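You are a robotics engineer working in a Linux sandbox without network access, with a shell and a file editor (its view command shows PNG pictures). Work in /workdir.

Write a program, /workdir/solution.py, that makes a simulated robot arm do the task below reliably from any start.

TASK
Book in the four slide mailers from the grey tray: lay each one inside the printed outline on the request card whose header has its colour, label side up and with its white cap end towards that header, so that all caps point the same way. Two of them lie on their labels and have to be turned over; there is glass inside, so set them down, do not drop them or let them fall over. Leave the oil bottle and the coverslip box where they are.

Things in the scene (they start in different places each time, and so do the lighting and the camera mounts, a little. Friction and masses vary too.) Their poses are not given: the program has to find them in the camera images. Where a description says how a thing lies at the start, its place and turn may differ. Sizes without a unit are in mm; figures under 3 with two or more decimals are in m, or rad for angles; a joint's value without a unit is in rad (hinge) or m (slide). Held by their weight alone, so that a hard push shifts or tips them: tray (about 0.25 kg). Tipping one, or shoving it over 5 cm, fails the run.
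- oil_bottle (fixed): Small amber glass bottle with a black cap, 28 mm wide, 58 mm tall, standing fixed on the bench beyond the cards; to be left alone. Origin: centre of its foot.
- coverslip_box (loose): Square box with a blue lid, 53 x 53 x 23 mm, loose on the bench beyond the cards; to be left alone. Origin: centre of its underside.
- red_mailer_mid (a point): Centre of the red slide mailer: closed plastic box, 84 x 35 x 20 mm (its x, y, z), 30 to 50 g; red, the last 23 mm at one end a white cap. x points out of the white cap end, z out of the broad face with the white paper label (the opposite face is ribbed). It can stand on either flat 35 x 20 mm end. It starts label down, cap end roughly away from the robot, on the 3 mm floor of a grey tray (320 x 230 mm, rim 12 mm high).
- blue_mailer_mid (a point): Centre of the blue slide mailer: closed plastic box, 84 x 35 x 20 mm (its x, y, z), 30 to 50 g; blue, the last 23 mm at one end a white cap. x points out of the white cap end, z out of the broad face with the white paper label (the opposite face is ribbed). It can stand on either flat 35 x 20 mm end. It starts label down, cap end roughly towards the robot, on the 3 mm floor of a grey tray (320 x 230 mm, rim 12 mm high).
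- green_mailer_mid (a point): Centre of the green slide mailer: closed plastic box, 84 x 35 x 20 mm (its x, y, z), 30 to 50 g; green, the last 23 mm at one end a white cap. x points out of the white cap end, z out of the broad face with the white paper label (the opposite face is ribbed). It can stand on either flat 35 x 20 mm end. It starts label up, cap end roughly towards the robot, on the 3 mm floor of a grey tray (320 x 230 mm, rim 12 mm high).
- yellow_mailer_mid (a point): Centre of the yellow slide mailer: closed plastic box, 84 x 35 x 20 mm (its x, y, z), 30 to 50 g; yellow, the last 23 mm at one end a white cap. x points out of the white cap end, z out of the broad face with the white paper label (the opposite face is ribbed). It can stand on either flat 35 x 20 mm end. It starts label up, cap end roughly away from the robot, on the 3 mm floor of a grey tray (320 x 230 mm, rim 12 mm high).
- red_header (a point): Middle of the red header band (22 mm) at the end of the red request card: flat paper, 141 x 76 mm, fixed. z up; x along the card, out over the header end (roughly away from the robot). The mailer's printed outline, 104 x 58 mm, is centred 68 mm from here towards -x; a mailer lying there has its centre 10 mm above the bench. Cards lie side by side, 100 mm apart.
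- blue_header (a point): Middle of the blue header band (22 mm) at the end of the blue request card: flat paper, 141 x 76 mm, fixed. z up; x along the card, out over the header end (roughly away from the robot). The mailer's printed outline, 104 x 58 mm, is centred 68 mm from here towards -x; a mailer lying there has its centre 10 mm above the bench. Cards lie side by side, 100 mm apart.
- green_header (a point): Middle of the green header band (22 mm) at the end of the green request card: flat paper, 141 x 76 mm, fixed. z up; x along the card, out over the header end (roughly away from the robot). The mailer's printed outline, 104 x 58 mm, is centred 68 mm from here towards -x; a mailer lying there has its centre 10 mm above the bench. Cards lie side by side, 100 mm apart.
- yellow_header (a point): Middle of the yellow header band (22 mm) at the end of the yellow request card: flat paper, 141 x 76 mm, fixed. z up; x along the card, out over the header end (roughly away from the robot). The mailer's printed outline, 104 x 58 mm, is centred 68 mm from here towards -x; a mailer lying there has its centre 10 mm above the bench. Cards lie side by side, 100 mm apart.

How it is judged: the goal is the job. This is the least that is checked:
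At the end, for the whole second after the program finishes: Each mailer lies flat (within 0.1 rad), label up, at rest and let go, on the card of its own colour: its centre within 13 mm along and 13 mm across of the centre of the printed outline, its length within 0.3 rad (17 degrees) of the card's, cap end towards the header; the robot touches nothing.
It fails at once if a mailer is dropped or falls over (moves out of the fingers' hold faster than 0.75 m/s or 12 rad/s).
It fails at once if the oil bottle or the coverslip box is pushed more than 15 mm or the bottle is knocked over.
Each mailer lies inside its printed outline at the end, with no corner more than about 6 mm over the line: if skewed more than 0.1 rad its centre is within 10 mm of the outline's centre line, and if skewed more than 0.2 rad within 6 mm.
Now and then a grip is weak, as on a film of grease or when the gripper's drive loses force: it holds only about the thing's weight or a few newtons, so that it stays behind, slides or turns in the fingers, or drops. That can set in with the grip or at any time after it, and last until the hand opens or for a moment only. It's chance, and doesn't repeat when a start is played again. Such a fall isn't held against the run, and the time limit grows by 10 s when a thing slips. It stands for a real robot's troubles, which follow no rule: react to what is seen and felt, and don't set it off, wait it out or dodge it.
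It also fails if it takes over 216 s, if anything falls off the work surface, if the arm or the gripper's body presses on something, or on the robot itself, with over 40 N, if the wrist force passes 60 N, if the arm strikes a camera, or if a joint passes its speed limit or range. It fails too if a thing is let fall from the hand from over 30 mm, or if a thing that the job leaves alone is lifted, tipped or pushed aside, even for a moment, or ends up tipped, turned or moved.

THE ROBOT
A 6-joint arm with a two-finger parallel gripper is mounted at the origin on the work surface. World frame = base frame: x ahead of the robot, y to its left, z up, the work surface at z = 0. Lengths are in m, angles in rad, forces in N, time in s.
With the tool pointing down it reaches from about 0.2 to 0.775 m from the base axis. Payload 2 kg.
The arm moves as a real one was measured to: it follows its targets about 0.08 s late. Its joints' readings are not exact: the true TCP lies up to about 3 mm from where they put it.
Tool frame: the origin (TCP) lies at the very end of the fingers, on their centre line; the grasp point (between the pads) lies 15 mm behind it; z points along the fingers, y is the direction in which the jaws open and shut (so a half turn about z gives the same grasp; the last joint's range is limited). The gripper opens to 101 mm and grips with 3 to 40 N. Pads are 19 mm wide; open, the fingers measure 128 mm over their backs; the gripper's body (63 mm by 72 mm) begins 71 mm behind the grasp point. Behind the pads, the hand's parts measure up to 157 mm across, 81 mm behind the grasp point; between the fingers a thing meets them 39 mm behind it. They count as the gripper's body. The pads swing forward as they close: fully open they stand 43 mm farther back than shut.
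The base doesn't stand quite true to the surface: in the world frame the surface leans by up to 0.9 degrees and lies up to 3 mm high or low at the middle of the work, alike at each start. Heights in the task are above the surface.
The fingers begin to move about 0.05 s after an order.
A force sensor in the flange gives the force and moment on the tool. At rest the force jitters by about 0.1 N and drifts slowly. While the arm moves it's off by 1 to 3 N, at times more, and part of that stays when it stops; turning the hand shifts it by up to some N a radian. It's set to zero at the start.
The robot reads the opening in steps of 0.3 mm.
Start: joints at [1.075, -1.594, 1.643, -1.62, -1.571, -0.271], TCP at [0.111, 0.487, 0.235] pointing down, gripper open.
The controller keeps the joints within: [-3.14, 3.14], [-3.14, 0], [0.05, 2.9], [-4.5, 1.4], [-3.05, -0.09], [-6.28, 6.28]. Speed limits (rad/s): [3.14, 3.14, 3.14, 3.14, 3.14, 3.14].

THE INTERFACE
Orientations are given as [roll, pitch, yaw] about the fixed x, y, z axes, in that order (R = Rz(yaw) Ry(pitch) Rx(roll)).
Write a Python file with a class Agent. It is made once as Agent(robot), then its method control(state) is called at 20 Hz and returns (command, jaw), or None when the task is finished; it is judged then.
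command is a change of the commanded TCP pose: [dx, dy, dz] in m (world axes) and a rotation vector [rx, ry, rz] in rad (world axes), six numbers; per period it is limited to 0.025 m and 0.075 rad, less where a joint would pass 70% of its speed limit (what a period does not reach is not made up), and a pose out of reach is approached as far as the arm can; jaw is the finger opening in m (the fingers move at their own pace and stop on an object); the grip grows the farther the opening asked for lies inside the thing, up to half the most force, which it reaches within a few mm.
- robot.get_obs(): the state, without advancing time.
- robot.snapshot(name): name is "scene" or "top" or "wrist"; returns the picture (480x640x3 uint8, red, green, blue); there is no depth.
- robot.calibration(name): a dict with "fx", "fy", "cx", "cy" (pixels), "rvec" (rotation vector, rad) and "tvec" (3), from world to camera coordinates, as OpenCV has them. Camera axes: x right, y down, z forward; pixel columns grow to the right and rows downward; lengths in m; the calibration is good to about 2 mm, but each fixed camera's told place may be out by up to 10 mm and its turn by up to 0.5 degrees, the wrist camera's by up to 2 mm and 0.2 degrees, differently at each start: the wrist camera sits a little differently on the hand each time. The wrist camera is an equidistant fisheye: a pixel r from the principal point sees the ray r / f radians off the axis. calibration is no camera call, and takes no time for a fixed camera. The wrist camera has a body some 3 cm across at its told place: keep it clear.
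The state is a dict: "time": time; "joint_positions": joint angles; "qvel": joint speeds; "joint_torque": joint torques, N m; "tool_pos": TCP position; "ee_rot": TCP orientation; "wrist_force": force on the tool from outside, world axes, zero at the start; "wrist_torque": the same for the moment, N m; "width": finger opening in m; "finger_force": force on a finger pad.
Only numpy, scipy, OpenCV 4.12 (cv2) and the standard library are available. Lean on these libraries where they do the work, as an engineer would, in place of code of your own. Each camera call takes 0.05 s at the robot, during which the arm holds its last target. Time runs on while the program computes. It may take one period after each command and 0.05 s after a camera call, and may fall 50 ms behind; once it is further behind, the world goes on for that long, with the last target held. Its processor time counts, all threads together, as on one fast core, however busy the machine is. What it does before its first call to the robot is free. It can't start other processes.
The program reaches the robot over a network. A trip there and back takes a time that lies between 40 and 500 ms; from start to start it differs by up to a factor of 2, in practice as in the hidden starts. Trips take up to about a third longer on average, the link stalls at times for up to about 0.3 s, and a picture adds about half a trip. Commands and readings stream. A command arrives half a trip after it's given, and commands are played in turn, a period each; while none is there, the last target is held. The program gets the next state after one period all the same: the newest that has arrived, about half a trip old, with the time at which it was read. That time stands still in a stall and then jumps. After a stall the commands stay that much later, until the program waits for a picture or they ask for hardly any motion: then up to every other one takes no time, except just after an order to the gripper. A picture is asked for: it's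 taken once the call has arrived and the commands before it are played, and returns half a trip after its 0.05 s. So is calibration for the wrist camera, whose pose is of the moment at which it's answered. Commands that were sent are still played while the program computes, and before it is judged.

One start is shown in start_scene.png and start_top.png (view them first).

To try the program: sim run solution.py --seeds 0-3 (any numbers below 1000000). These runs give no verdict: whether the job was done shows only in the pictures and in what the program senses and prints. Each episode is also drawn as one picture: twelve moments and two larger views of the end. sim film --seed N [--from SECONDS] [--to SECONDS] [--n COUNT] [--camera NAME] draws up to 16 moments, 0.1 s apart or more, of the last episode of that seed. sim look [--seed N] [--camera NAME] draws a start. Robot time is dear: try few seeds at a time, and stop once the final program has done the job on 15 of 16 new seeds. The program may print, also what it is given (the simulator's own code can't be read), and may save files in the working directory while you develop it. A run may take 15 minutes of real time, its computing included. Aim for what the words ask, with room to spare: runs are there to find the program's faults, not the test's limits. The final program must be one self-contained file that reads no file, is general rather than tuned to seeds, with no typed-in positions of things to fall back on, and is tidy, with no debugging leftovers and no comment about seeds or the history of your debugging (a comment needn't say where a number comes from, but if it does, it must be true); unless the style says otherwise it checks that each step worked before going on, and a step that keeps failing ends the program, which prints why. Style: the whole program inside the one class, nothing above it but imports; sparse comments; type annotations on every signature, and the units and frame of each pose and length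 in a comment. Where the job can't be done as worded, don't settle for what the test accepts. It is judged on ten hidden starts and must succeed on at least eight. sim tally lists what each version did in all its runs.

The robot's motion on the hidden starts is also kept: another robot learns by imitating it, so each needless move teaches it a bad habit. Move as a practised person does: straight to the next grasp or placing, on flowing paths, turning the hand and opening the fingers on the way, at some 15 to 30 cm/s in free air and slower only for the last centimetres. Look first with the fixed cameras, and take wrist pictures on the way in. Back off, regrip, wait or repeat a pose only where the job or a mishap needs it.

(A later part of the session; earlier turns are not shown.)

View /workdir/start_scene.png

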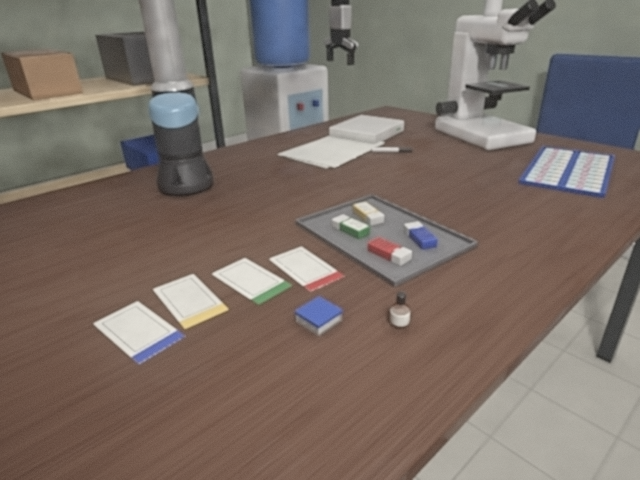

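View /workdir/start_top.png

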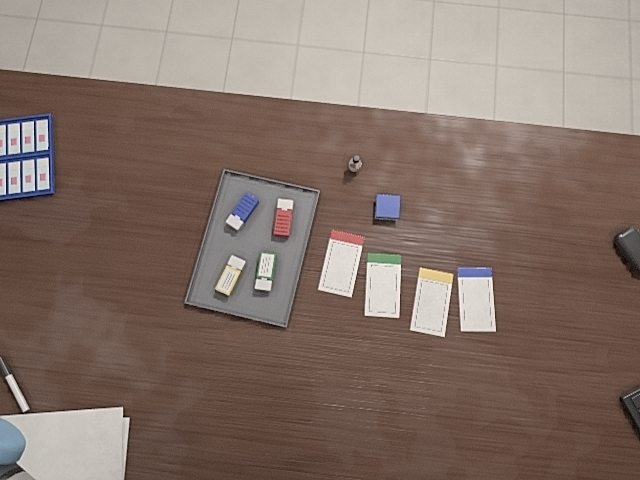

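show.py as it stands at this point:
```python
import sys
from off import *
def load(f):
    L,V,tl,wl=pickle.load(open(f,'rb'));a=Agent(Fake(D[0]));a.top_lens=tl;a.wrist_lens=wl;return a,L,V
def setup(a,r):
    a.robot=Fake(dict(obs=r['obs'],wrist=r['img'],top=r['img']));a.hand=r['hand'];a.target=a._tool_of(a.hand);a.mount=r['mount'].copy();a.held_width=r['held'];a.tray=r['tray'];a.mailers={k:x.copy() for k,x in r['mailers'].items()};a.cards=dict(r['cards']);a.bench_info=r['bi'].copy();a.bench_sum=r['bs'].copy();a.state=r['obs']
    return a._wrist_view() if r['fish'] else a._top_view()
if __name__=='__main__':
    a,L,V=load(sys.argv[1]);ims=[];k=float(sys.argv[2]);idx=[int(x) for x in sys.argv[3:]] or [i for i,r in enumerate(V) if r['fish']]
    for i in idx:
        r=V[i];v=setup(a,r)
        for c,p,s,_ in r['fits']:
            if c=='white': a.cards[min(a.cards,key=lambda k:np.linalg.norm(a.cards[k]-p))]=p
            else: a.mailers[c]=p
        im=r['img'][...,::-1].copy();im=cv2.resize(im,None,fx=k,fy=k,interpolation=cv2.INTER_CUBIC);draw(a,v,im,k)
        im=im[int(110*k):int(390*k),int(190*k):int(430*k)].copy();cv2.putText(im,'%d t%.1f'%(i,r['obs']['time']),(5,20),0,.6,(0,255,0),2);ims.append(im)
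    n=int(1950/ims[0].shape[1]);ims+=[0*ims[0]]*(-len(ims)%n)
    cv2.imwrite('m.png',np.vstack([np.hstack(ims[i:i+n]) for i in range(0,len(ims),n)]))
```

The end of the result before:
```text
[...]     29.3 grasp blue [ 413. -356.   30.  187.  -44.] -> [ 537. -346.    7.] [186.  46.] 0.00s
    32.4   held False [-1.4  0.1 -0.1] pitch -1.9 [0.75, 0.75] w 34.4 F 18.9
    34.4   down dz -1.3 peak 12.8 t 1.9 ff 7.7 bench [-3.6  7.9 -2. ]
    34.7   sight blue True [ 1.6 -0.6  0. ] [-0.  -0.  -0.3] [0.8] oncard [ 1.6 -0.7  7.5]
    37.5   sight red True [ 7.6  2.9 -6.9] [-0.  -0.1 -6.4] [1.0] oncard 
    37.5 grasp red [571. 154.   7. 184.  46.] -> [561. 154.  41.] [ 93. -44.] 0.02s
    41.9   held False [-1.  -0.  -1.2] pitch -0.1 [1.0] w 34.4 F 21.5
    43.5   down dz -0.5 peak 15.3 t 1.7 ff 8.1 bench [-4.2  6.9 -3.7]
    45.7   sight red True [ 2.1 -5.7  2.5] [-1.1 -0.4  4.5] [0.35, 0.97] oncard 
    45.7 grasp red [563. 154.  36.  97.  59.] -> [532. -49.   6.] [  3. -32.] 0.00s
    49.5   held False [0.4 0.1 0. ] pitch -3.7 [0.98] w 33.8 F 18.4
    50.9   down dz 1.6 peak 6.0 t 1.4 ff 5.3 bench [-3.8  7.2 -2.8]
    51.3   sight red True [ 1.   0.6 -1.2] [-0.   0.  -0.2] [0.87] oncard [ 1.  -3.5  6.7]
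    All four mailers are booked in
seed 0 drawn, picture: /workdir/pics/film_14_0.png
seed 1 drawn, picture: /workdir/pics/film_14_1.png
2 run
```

```bash
cd /workdir; python3 show.py data/r22530.pkl 1.6; cp m.png m1.png;  python3 show.py data/r4254.pkl 2 7 8 9 10 11 13 14 15
```

View /workdir/pics/film_14_1.png

View /workdir/m1.png

View /workdir/m.png

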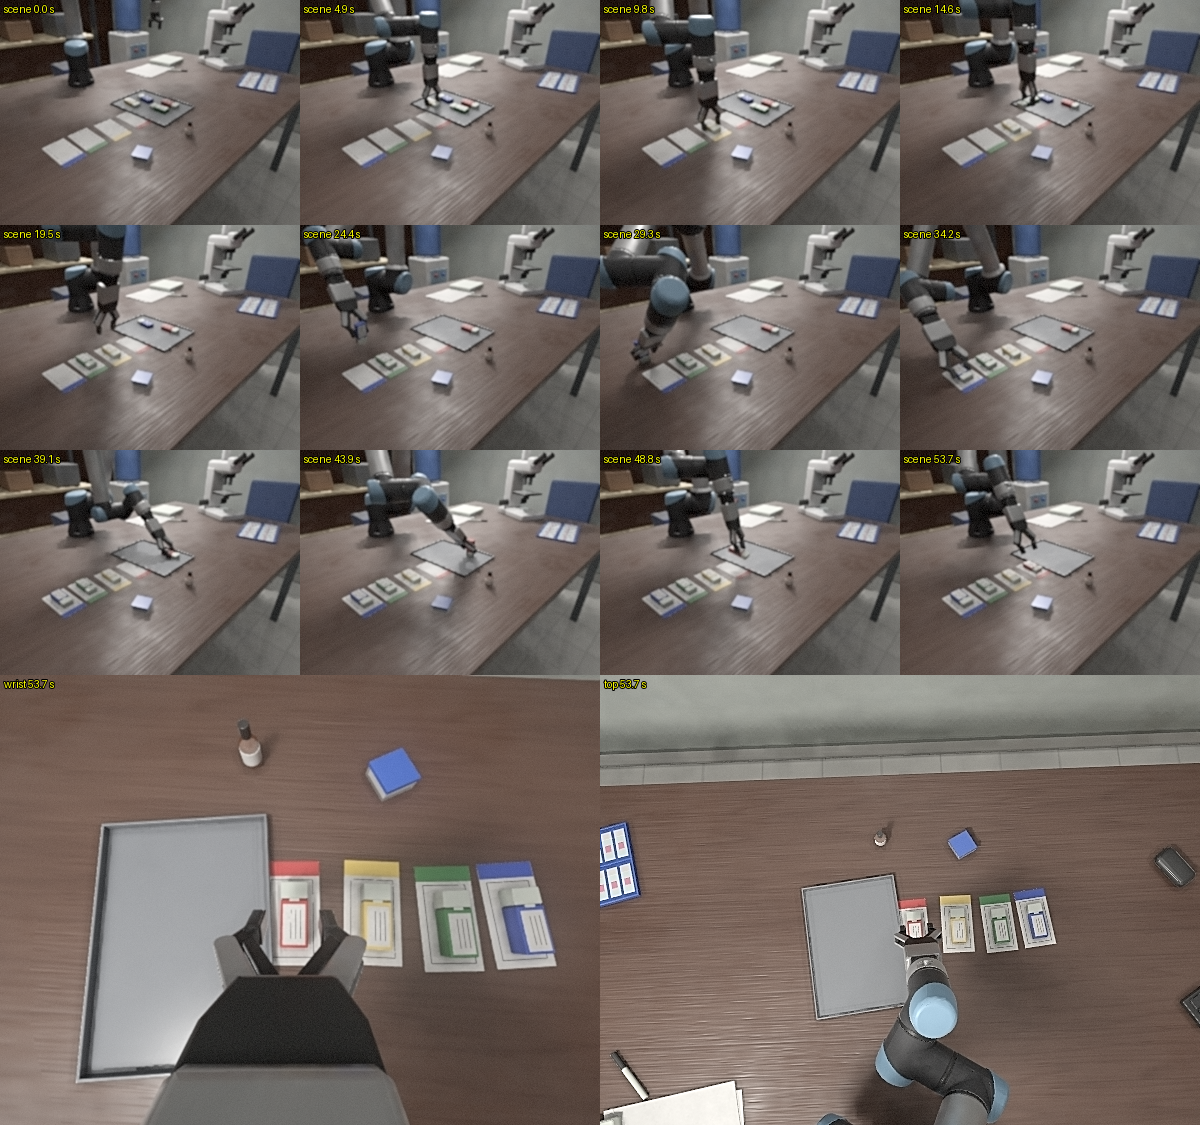

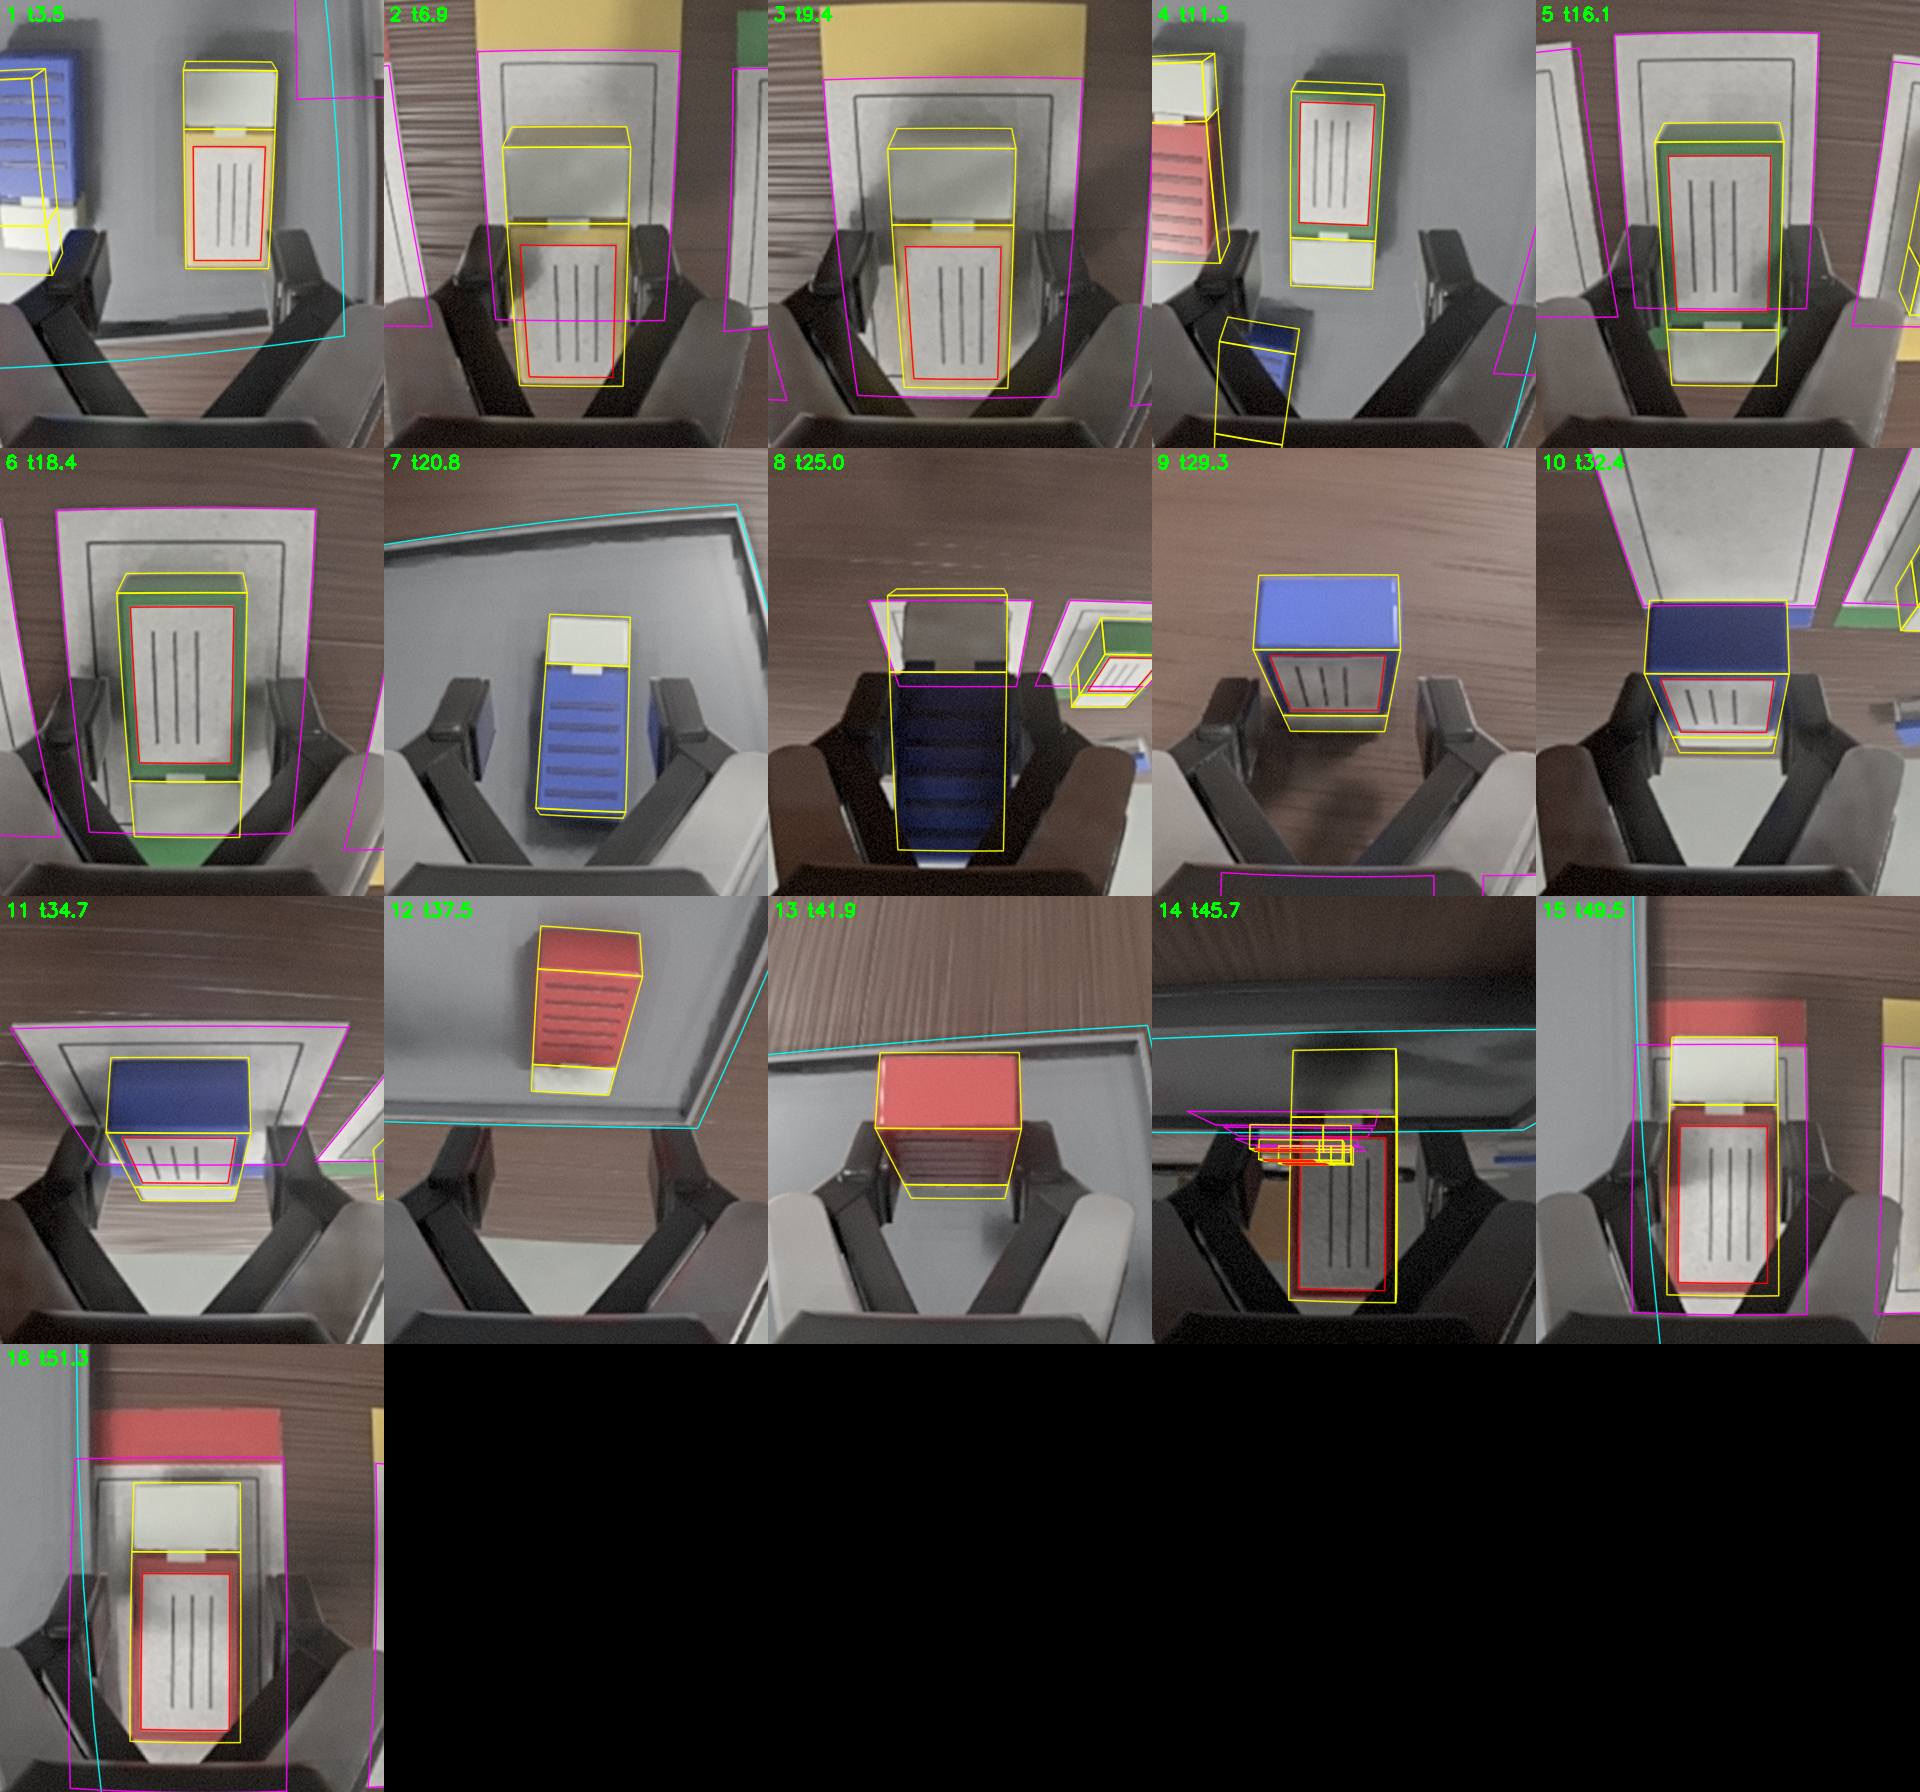

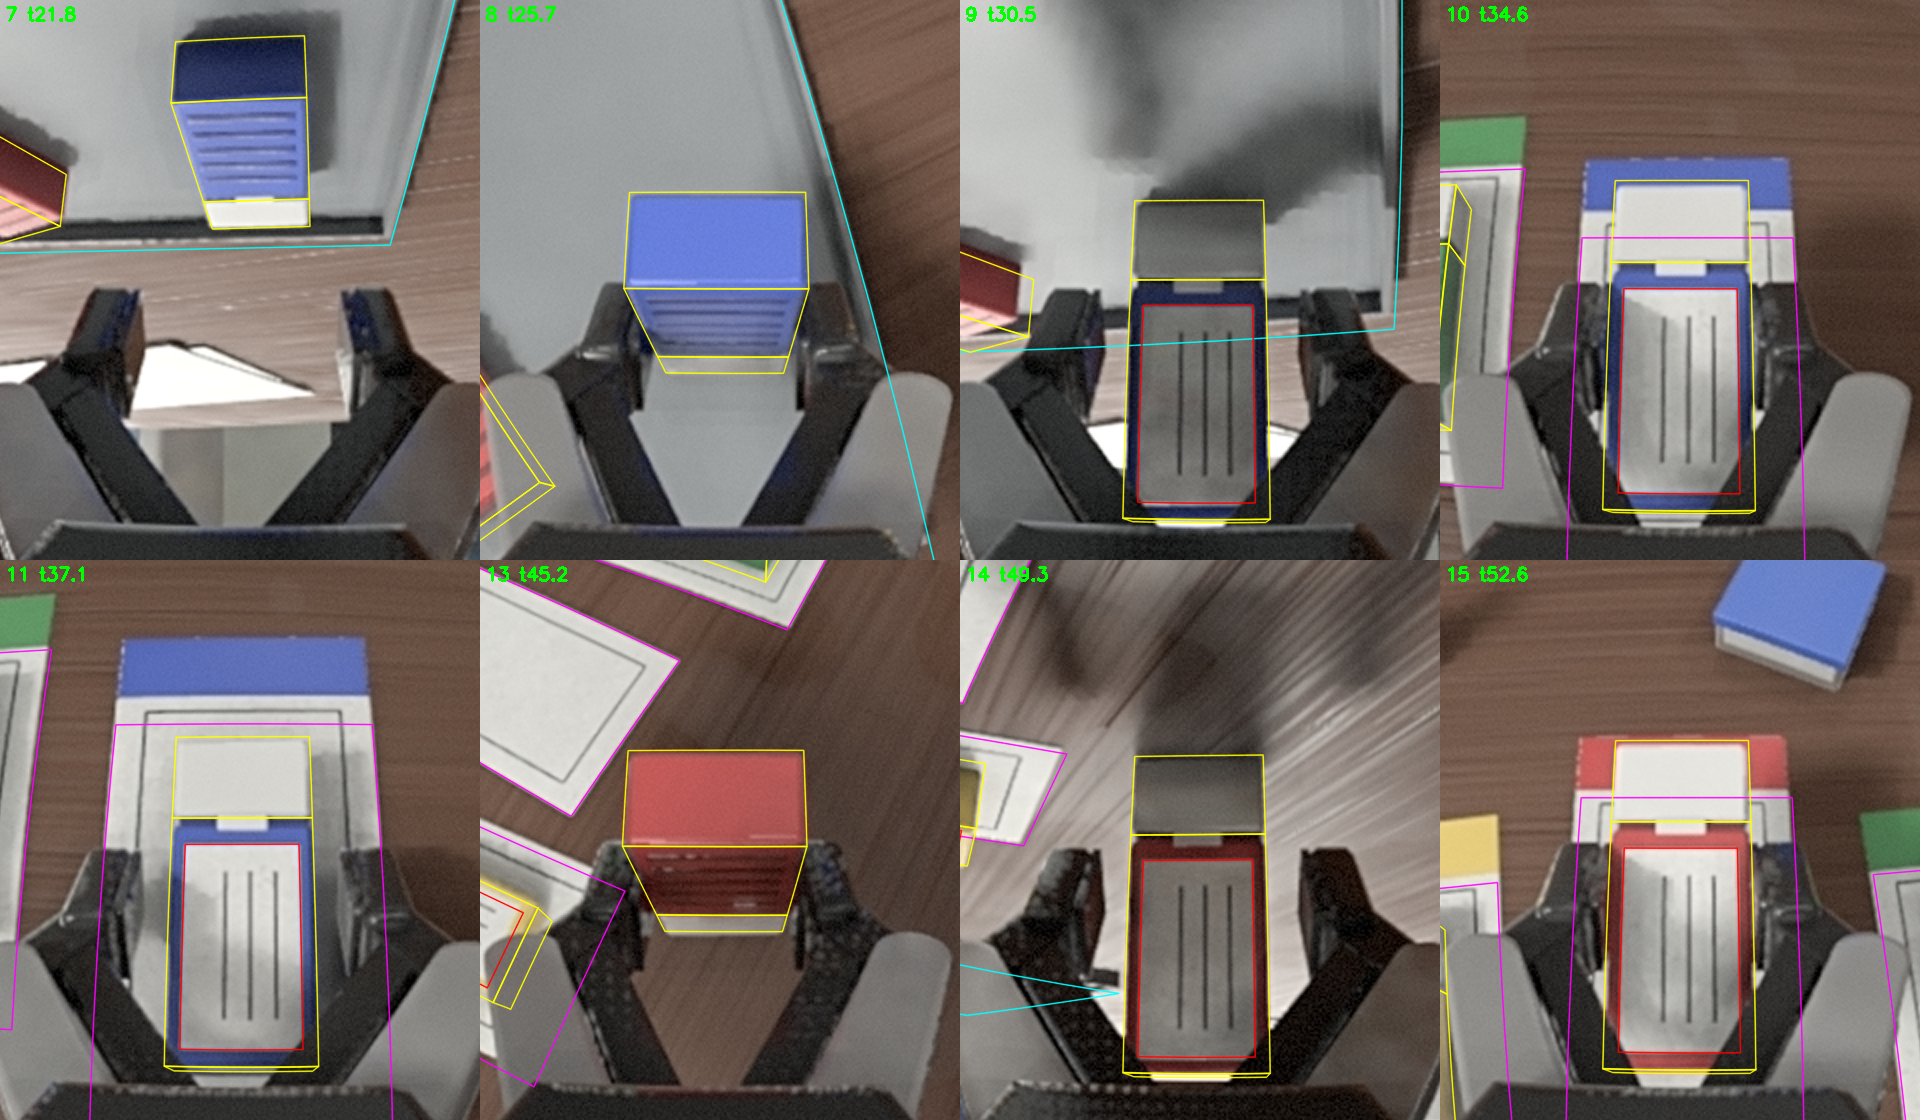

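```bash
cd /workdir; python3 - <<'E'
import pickle,numpy as np
np.set_printoptions(precision=2,suppress=True,linewidth=170)
for f in ('r4254','r22530'):
    L,V,_,_=pickle.load(open(f'/workdir/data/{f}.pkl','rb'))
    for st,h,j in L[::2]:
        if np.abs(st['qvel']).max()>1.9: print(f,round(st['time'],2),st['qvel'],st['joint_positions'],h)
    print([ (round(np.linalg.norm(r['obs']['tool_pos']-r['hand'][:3])*1e3,1),round(float(np.abs(r['obs']['qvel']).max()),3)) for r in V if r['fish']])
for st,h,j in L[::2]:
    t=st['time']
    if 45.6<t<51: print('%.2f cmd %.1f z %.1f jaw %.1f w %.1f ff %.1f'%(t,h[2]*1e3,st['tool_pos'][2]*1e3,j*1e3,st['width']*1e3,st['finger_force']),st['wrist_force'])
E
```

```text
r4254 39.97 [ 0.68  0.02  0.72 -1.87 -0.16  1.99] [-0.13 -1.69  2.38 -2.6  -1.2   2.33] [ 0.47  0.29  0.07 -2.83  0.73]
r4254 40.06 [ 0.91  0.27  0.6  -2.06 -0.53  2.13] [-0.06 -1.68  2.44 -2.78 -1.23  2.52] [ 0.47  0.31  0.07 -2.92  0.78]
r4254 40.14 [ 1.14  0.54  0.41 -2.09 -0.92  2.17] [ 0.02 -1.65  2.49 -2.95 -1.29  2.7 ] [ 0.47  0.32  0.07 -2.96  0.8 ]
r4254 40.27 [ 1.45  0.88  0.02 -1.72 -1.51  2.06] [ 0.2  -1.55  2.52 -3.21 -1.45  2.99] [ 0.47  0.32  0.07 -2.97  0.8 ]
r4254 43.19 [-1.05 -0.86 -0.24  2.07  1.06 -1.69] [ 0.22 -1.51  2.43 -3.13 -1.47  3.  ] [ 0.48  0.2   0.08 -2.38  0.33]
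r4254 43.3 [-0.84 -0.54 -0.5   2.15  0.63 -1.75] [ 0.12 -1.59  2.39 -2.9  -1.38  2.81] [ 0.48  0.18  0.08 -2.28  0.25]
r4254 43.35 [-0.72 -0.38 -0.6   2.1   0.43 -1.72] [ 0.08 -1.61  2.37 -2.79 -1.35  2.72] [ 0.48  0.15  0.09 -2.18  0.16]
r4254 44.81 [-0.24  0.12  0.92 -2.16 -0.31 -1.48] [-0.03 -1.55  2.37 -2.69 -2.17  1.07] [ 0.45 -0.1   0.07 -1.08 -0.77]
[(np.float64(0.1), 0.003), (np.float64(0.1), 0.005), (np.float64(0.0), 0.001), (np.float64(0.1), 0.001), (np.float64(0.1), 0.005), (np.float64(0.0), 0.001), (np.float64(0.1), 0.001), (np.float64(0.2), 0.004), (np.float64(0.2), 0.006), (np.float64(0.1), 0.001), (np.float64(0.0), 0.002), (np.float64(0.2), 0.003), (np.float64(0.1), 0.005), (np.float64(0.2), 0.005), (np.float64(0.2), 0.004), (np.float64(0.1), 0.001)]
r22530 40.02 [ 0.3  -0.21 -0.87  2.07 -0.52  1.08] [ 0.11 -1.4   2.32 -3.11 -1.7  -2.96] [0.57 0.15 0.06 2.55 0.15]
r22530 40.1 [ 0.18 -0.05 -0.92  2.01 -0.31  1.09] [ 0.13 -1.41  2.24 -2.93 -1.73 -2.87] [0.57 0.15 0.06 2.45 0.06]
[(np.float64(0.1), 0.002), (np.float64(0.1), 0.002), (np.float64(0.0), 0.001), (np.float64(0.1), 0.002), (np.float64(0.1), 0.006), (np.float64(0.0), 0.001), (np.float64(0.1), 0.002), (np.float64(0.1), 0.002), (np.float64(0.2), 0.006), (np.float64(0.2), 0.007), (np.float64(0.0), 0.002), (np.float64(0.1), 0.005), (np.float64(0.1), 0.002), (np.float64(0.2), 0.008), (np.float64(0.1), 0.001), (np.float64(0.0), 0.001)]
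45.82 cmd 34.0 z 33.5 jaw 49.0 w 49.1 ff 0.0 [0.77 3.84 1.4 ]
45.94 cmd 34.9 z 33.6 jaw 49.0 w 49.1 ff 0.0 [0.58 4.04 1.43]
46.03 cmd 35.7 z 33.6 jaw 49.0 w 49.1 ff 0.0 [0.61 4.27 1.17]
46.13 cmd 36.0 z 33.8 jaw 49.0 w 49.1 ff 0.0 [0.82 5.13 0.98]
46.18 cmd 36.0 z 34.1 jaw 27.0 w 49.1 ff 0.0 [0.8  4.43 0.66]
46.33 cmd 36.0 z 35.2 jaw 27.0 w 49.1 ff 0.0 [0.66 5.06 1.52]
46.44 cmd 36.0 z 35.8 jaw 27.0 w 49.1 ff 0.0 [-0.03  5.78  0.89]
46.53 cmd 36.0 z 36.0 jaw 27.0 w 49.1 ff 0.0 [0.4  5.32 0.84]
46.63 cmd 36.0 z 36.0 jaw 27.0 w 37.8 ff 0.0 [0.41 4.88 0.46]
46.73 cmd 36.3 z 36.2 jaw 27.0 w 33.8 ff 18.5 [0.17 5.1  2.7 ]
46.84 cmd 40.4 z 36.2 jaw 27.0 w 33.8 ff 18.5 [0.44 5.4  2.7 ]
46.93 cmd 51.1 z 36.2 jaw 27.0 w 33.8 ff 18.5 [0.37 5.38 3.02]
47.03 cmd 63.2 z 36.2 jaw 27.0 w 33.8 ff 18.5 [0.5  5.54 2.3 ]
47.13 cmd 69.9 z 37.0 jaw 27.0 w 33.8 ff 18.4 [ 0.38  5.35 -0.3 ]
47.23 cmd 72.4 z 42.8 jaw 27.0 w 33.8 ff 18.4 [ 0.37  5.43 -0.35]
47.32 cmd 74.3 z 51.8 jaw 27.0 w 33.8 ff 18.4 [-0.43  6.31  0.48]
47.44 cmd 76.1 z 65.1 jaw 27.0 w 33.8 ff 18.4 [0.42 5.29 1.52]
47.53 cmd 78.0 z 70.2 jaw 27.0 w 33.8 ff 18.4 [1.87 5.3  2.27]
47.62 cmd 79.8 z 72.5 jaw 27.0 w 33.8 ff 18.4 [0.55 3.78 1.41]
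47.73 cmd 81.7 z 74.4 jaw 27.0 w 33.8 ff 18.4 [0.71 4.02 1.35]
47.84 cmd 82.7 z 76.6 jaw 27.0 w 33.8 ff 18.4 [1.01 2.29 1.41]
47.92 cmd 82.2 z 78.1 jaw 27.0 w 33.8 ff 18.4 [0.81 2.04 0.84]
48.00 cmd 80.1 z 79.5 jaw 27.0 w 33.8 ff 18.4 [0.96 0.84 2.45]
48.14 cmd 77.4 z 81.9 jaw 27.0 w 33.8 ff 18.4 [-0.36  0.28  0.37]
48.23 cmd 74.6 z 82.5 jaw 27.0 w 33.8 ff 18.4 [-0.11  0.18  1.  ]
48.32 cmd 71.9 z 81.9 jaw 27.0 w 33.8 ff 18.4 [-1.07 -0.31  0.85]
48.43 cmd 69.1 z 79.3 jaw 27.0 w 33.8 ff 18.4 [-2.52 -0.53 -0.  ]
48.54 cmd 66.3 z 76.4 jaw 27.0 w 33.8 ff 18.4 [-2.18 -0.34  0.85]
48.63 cmd 63.7 z 73.8 jaw 27.0 w 33.8 ff 18.4 [-4.58 -1.13 -0.06]
48.71 cmd 61.5 z 71.8 jaw 27.0 w 33.8 ff 18.4 [-2.94 -2.34 -0.66]
48.82 cmd 60.4 z 68.7 jaw 27.0 w 33.8 ff 18.4 [-4.5   0.13 -1.01]
48.88 cmd 60.1 z 67.1 jaw 27.0 w 33.8 ff 18.4 [-4.61 -0.9  -0.45]
49.02 cmd 59.8 z 63.0 jaw 27.0 w 33.8 ff 18.4 [-4.91 -0.95 -1.24]
49.63 cmd 55.8 z 60.1 jaw 27.0 w 33.8 ff 18.4 [-5.79 -0.01 -2.14]
49.73 cmd 46.3 z 60.1 jaw 27.0 w 33.8 ff 18.4 [-5.76  0.23 -2.41]
49.82 cmd 35.3 z 59.9 jaw 27.0 w 33.8 ff 18.4 [-5.98  0.14 -1.89]
49.91 cmd 24.8 z 58.9 jaw 34.5 w 33.8 ff 18.4 [-5.98  0.07 -0.8 ]
50.01 cmd 17.5 z 53.5 jaw 34.5 w 33.8 ff 18.4 [-5.64  0.51 -0.54]
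50.11 cmd 14.5 z 43.7 jaw 34.5 w 33.8 ff 18.4 [-5.33  0.38 -1.4 ]
50.23 cmd 13.3 z 30.0 jaw 34.5 w 34.6 ff 5.2 [-5.72 -0.11 -1.77]
50.30 cmd 13.1 z 23.5 jaw 34.5 w 34.6 ff 5.2 [-6.38 -0.19 -2.37]
50.42 cmd 13.1 z 16.0 jaw 34.5 w 34.6 ff 5.2 [-6.05 -0.25 -1.36]
50.52 cmd 12.3 z 14.0 jaw 34.5 w 34.6 ff 5.2 [-6.05 -0.32 -0.82]
50.61 cmd 12.3 z 13.6 jaw 49.0 w 34.6 ff 5.3 [-6.6  -0.02  4.71]
50.73 cmd 12.3 z 13.5 jaw 49.0 w 34.6 ff 5.3 [-7.28  0.13  4.55]
50.82 cmd 12.3 z 13.3 jaw 49.0 w 34.6 ff 5.3 [-6.47  0.68  4.13]
50.91 cmd 12.6 z 12.5 jaw 49.0 w 39.8 ff 0.0 [-5.65  0.41 -0.88]
```

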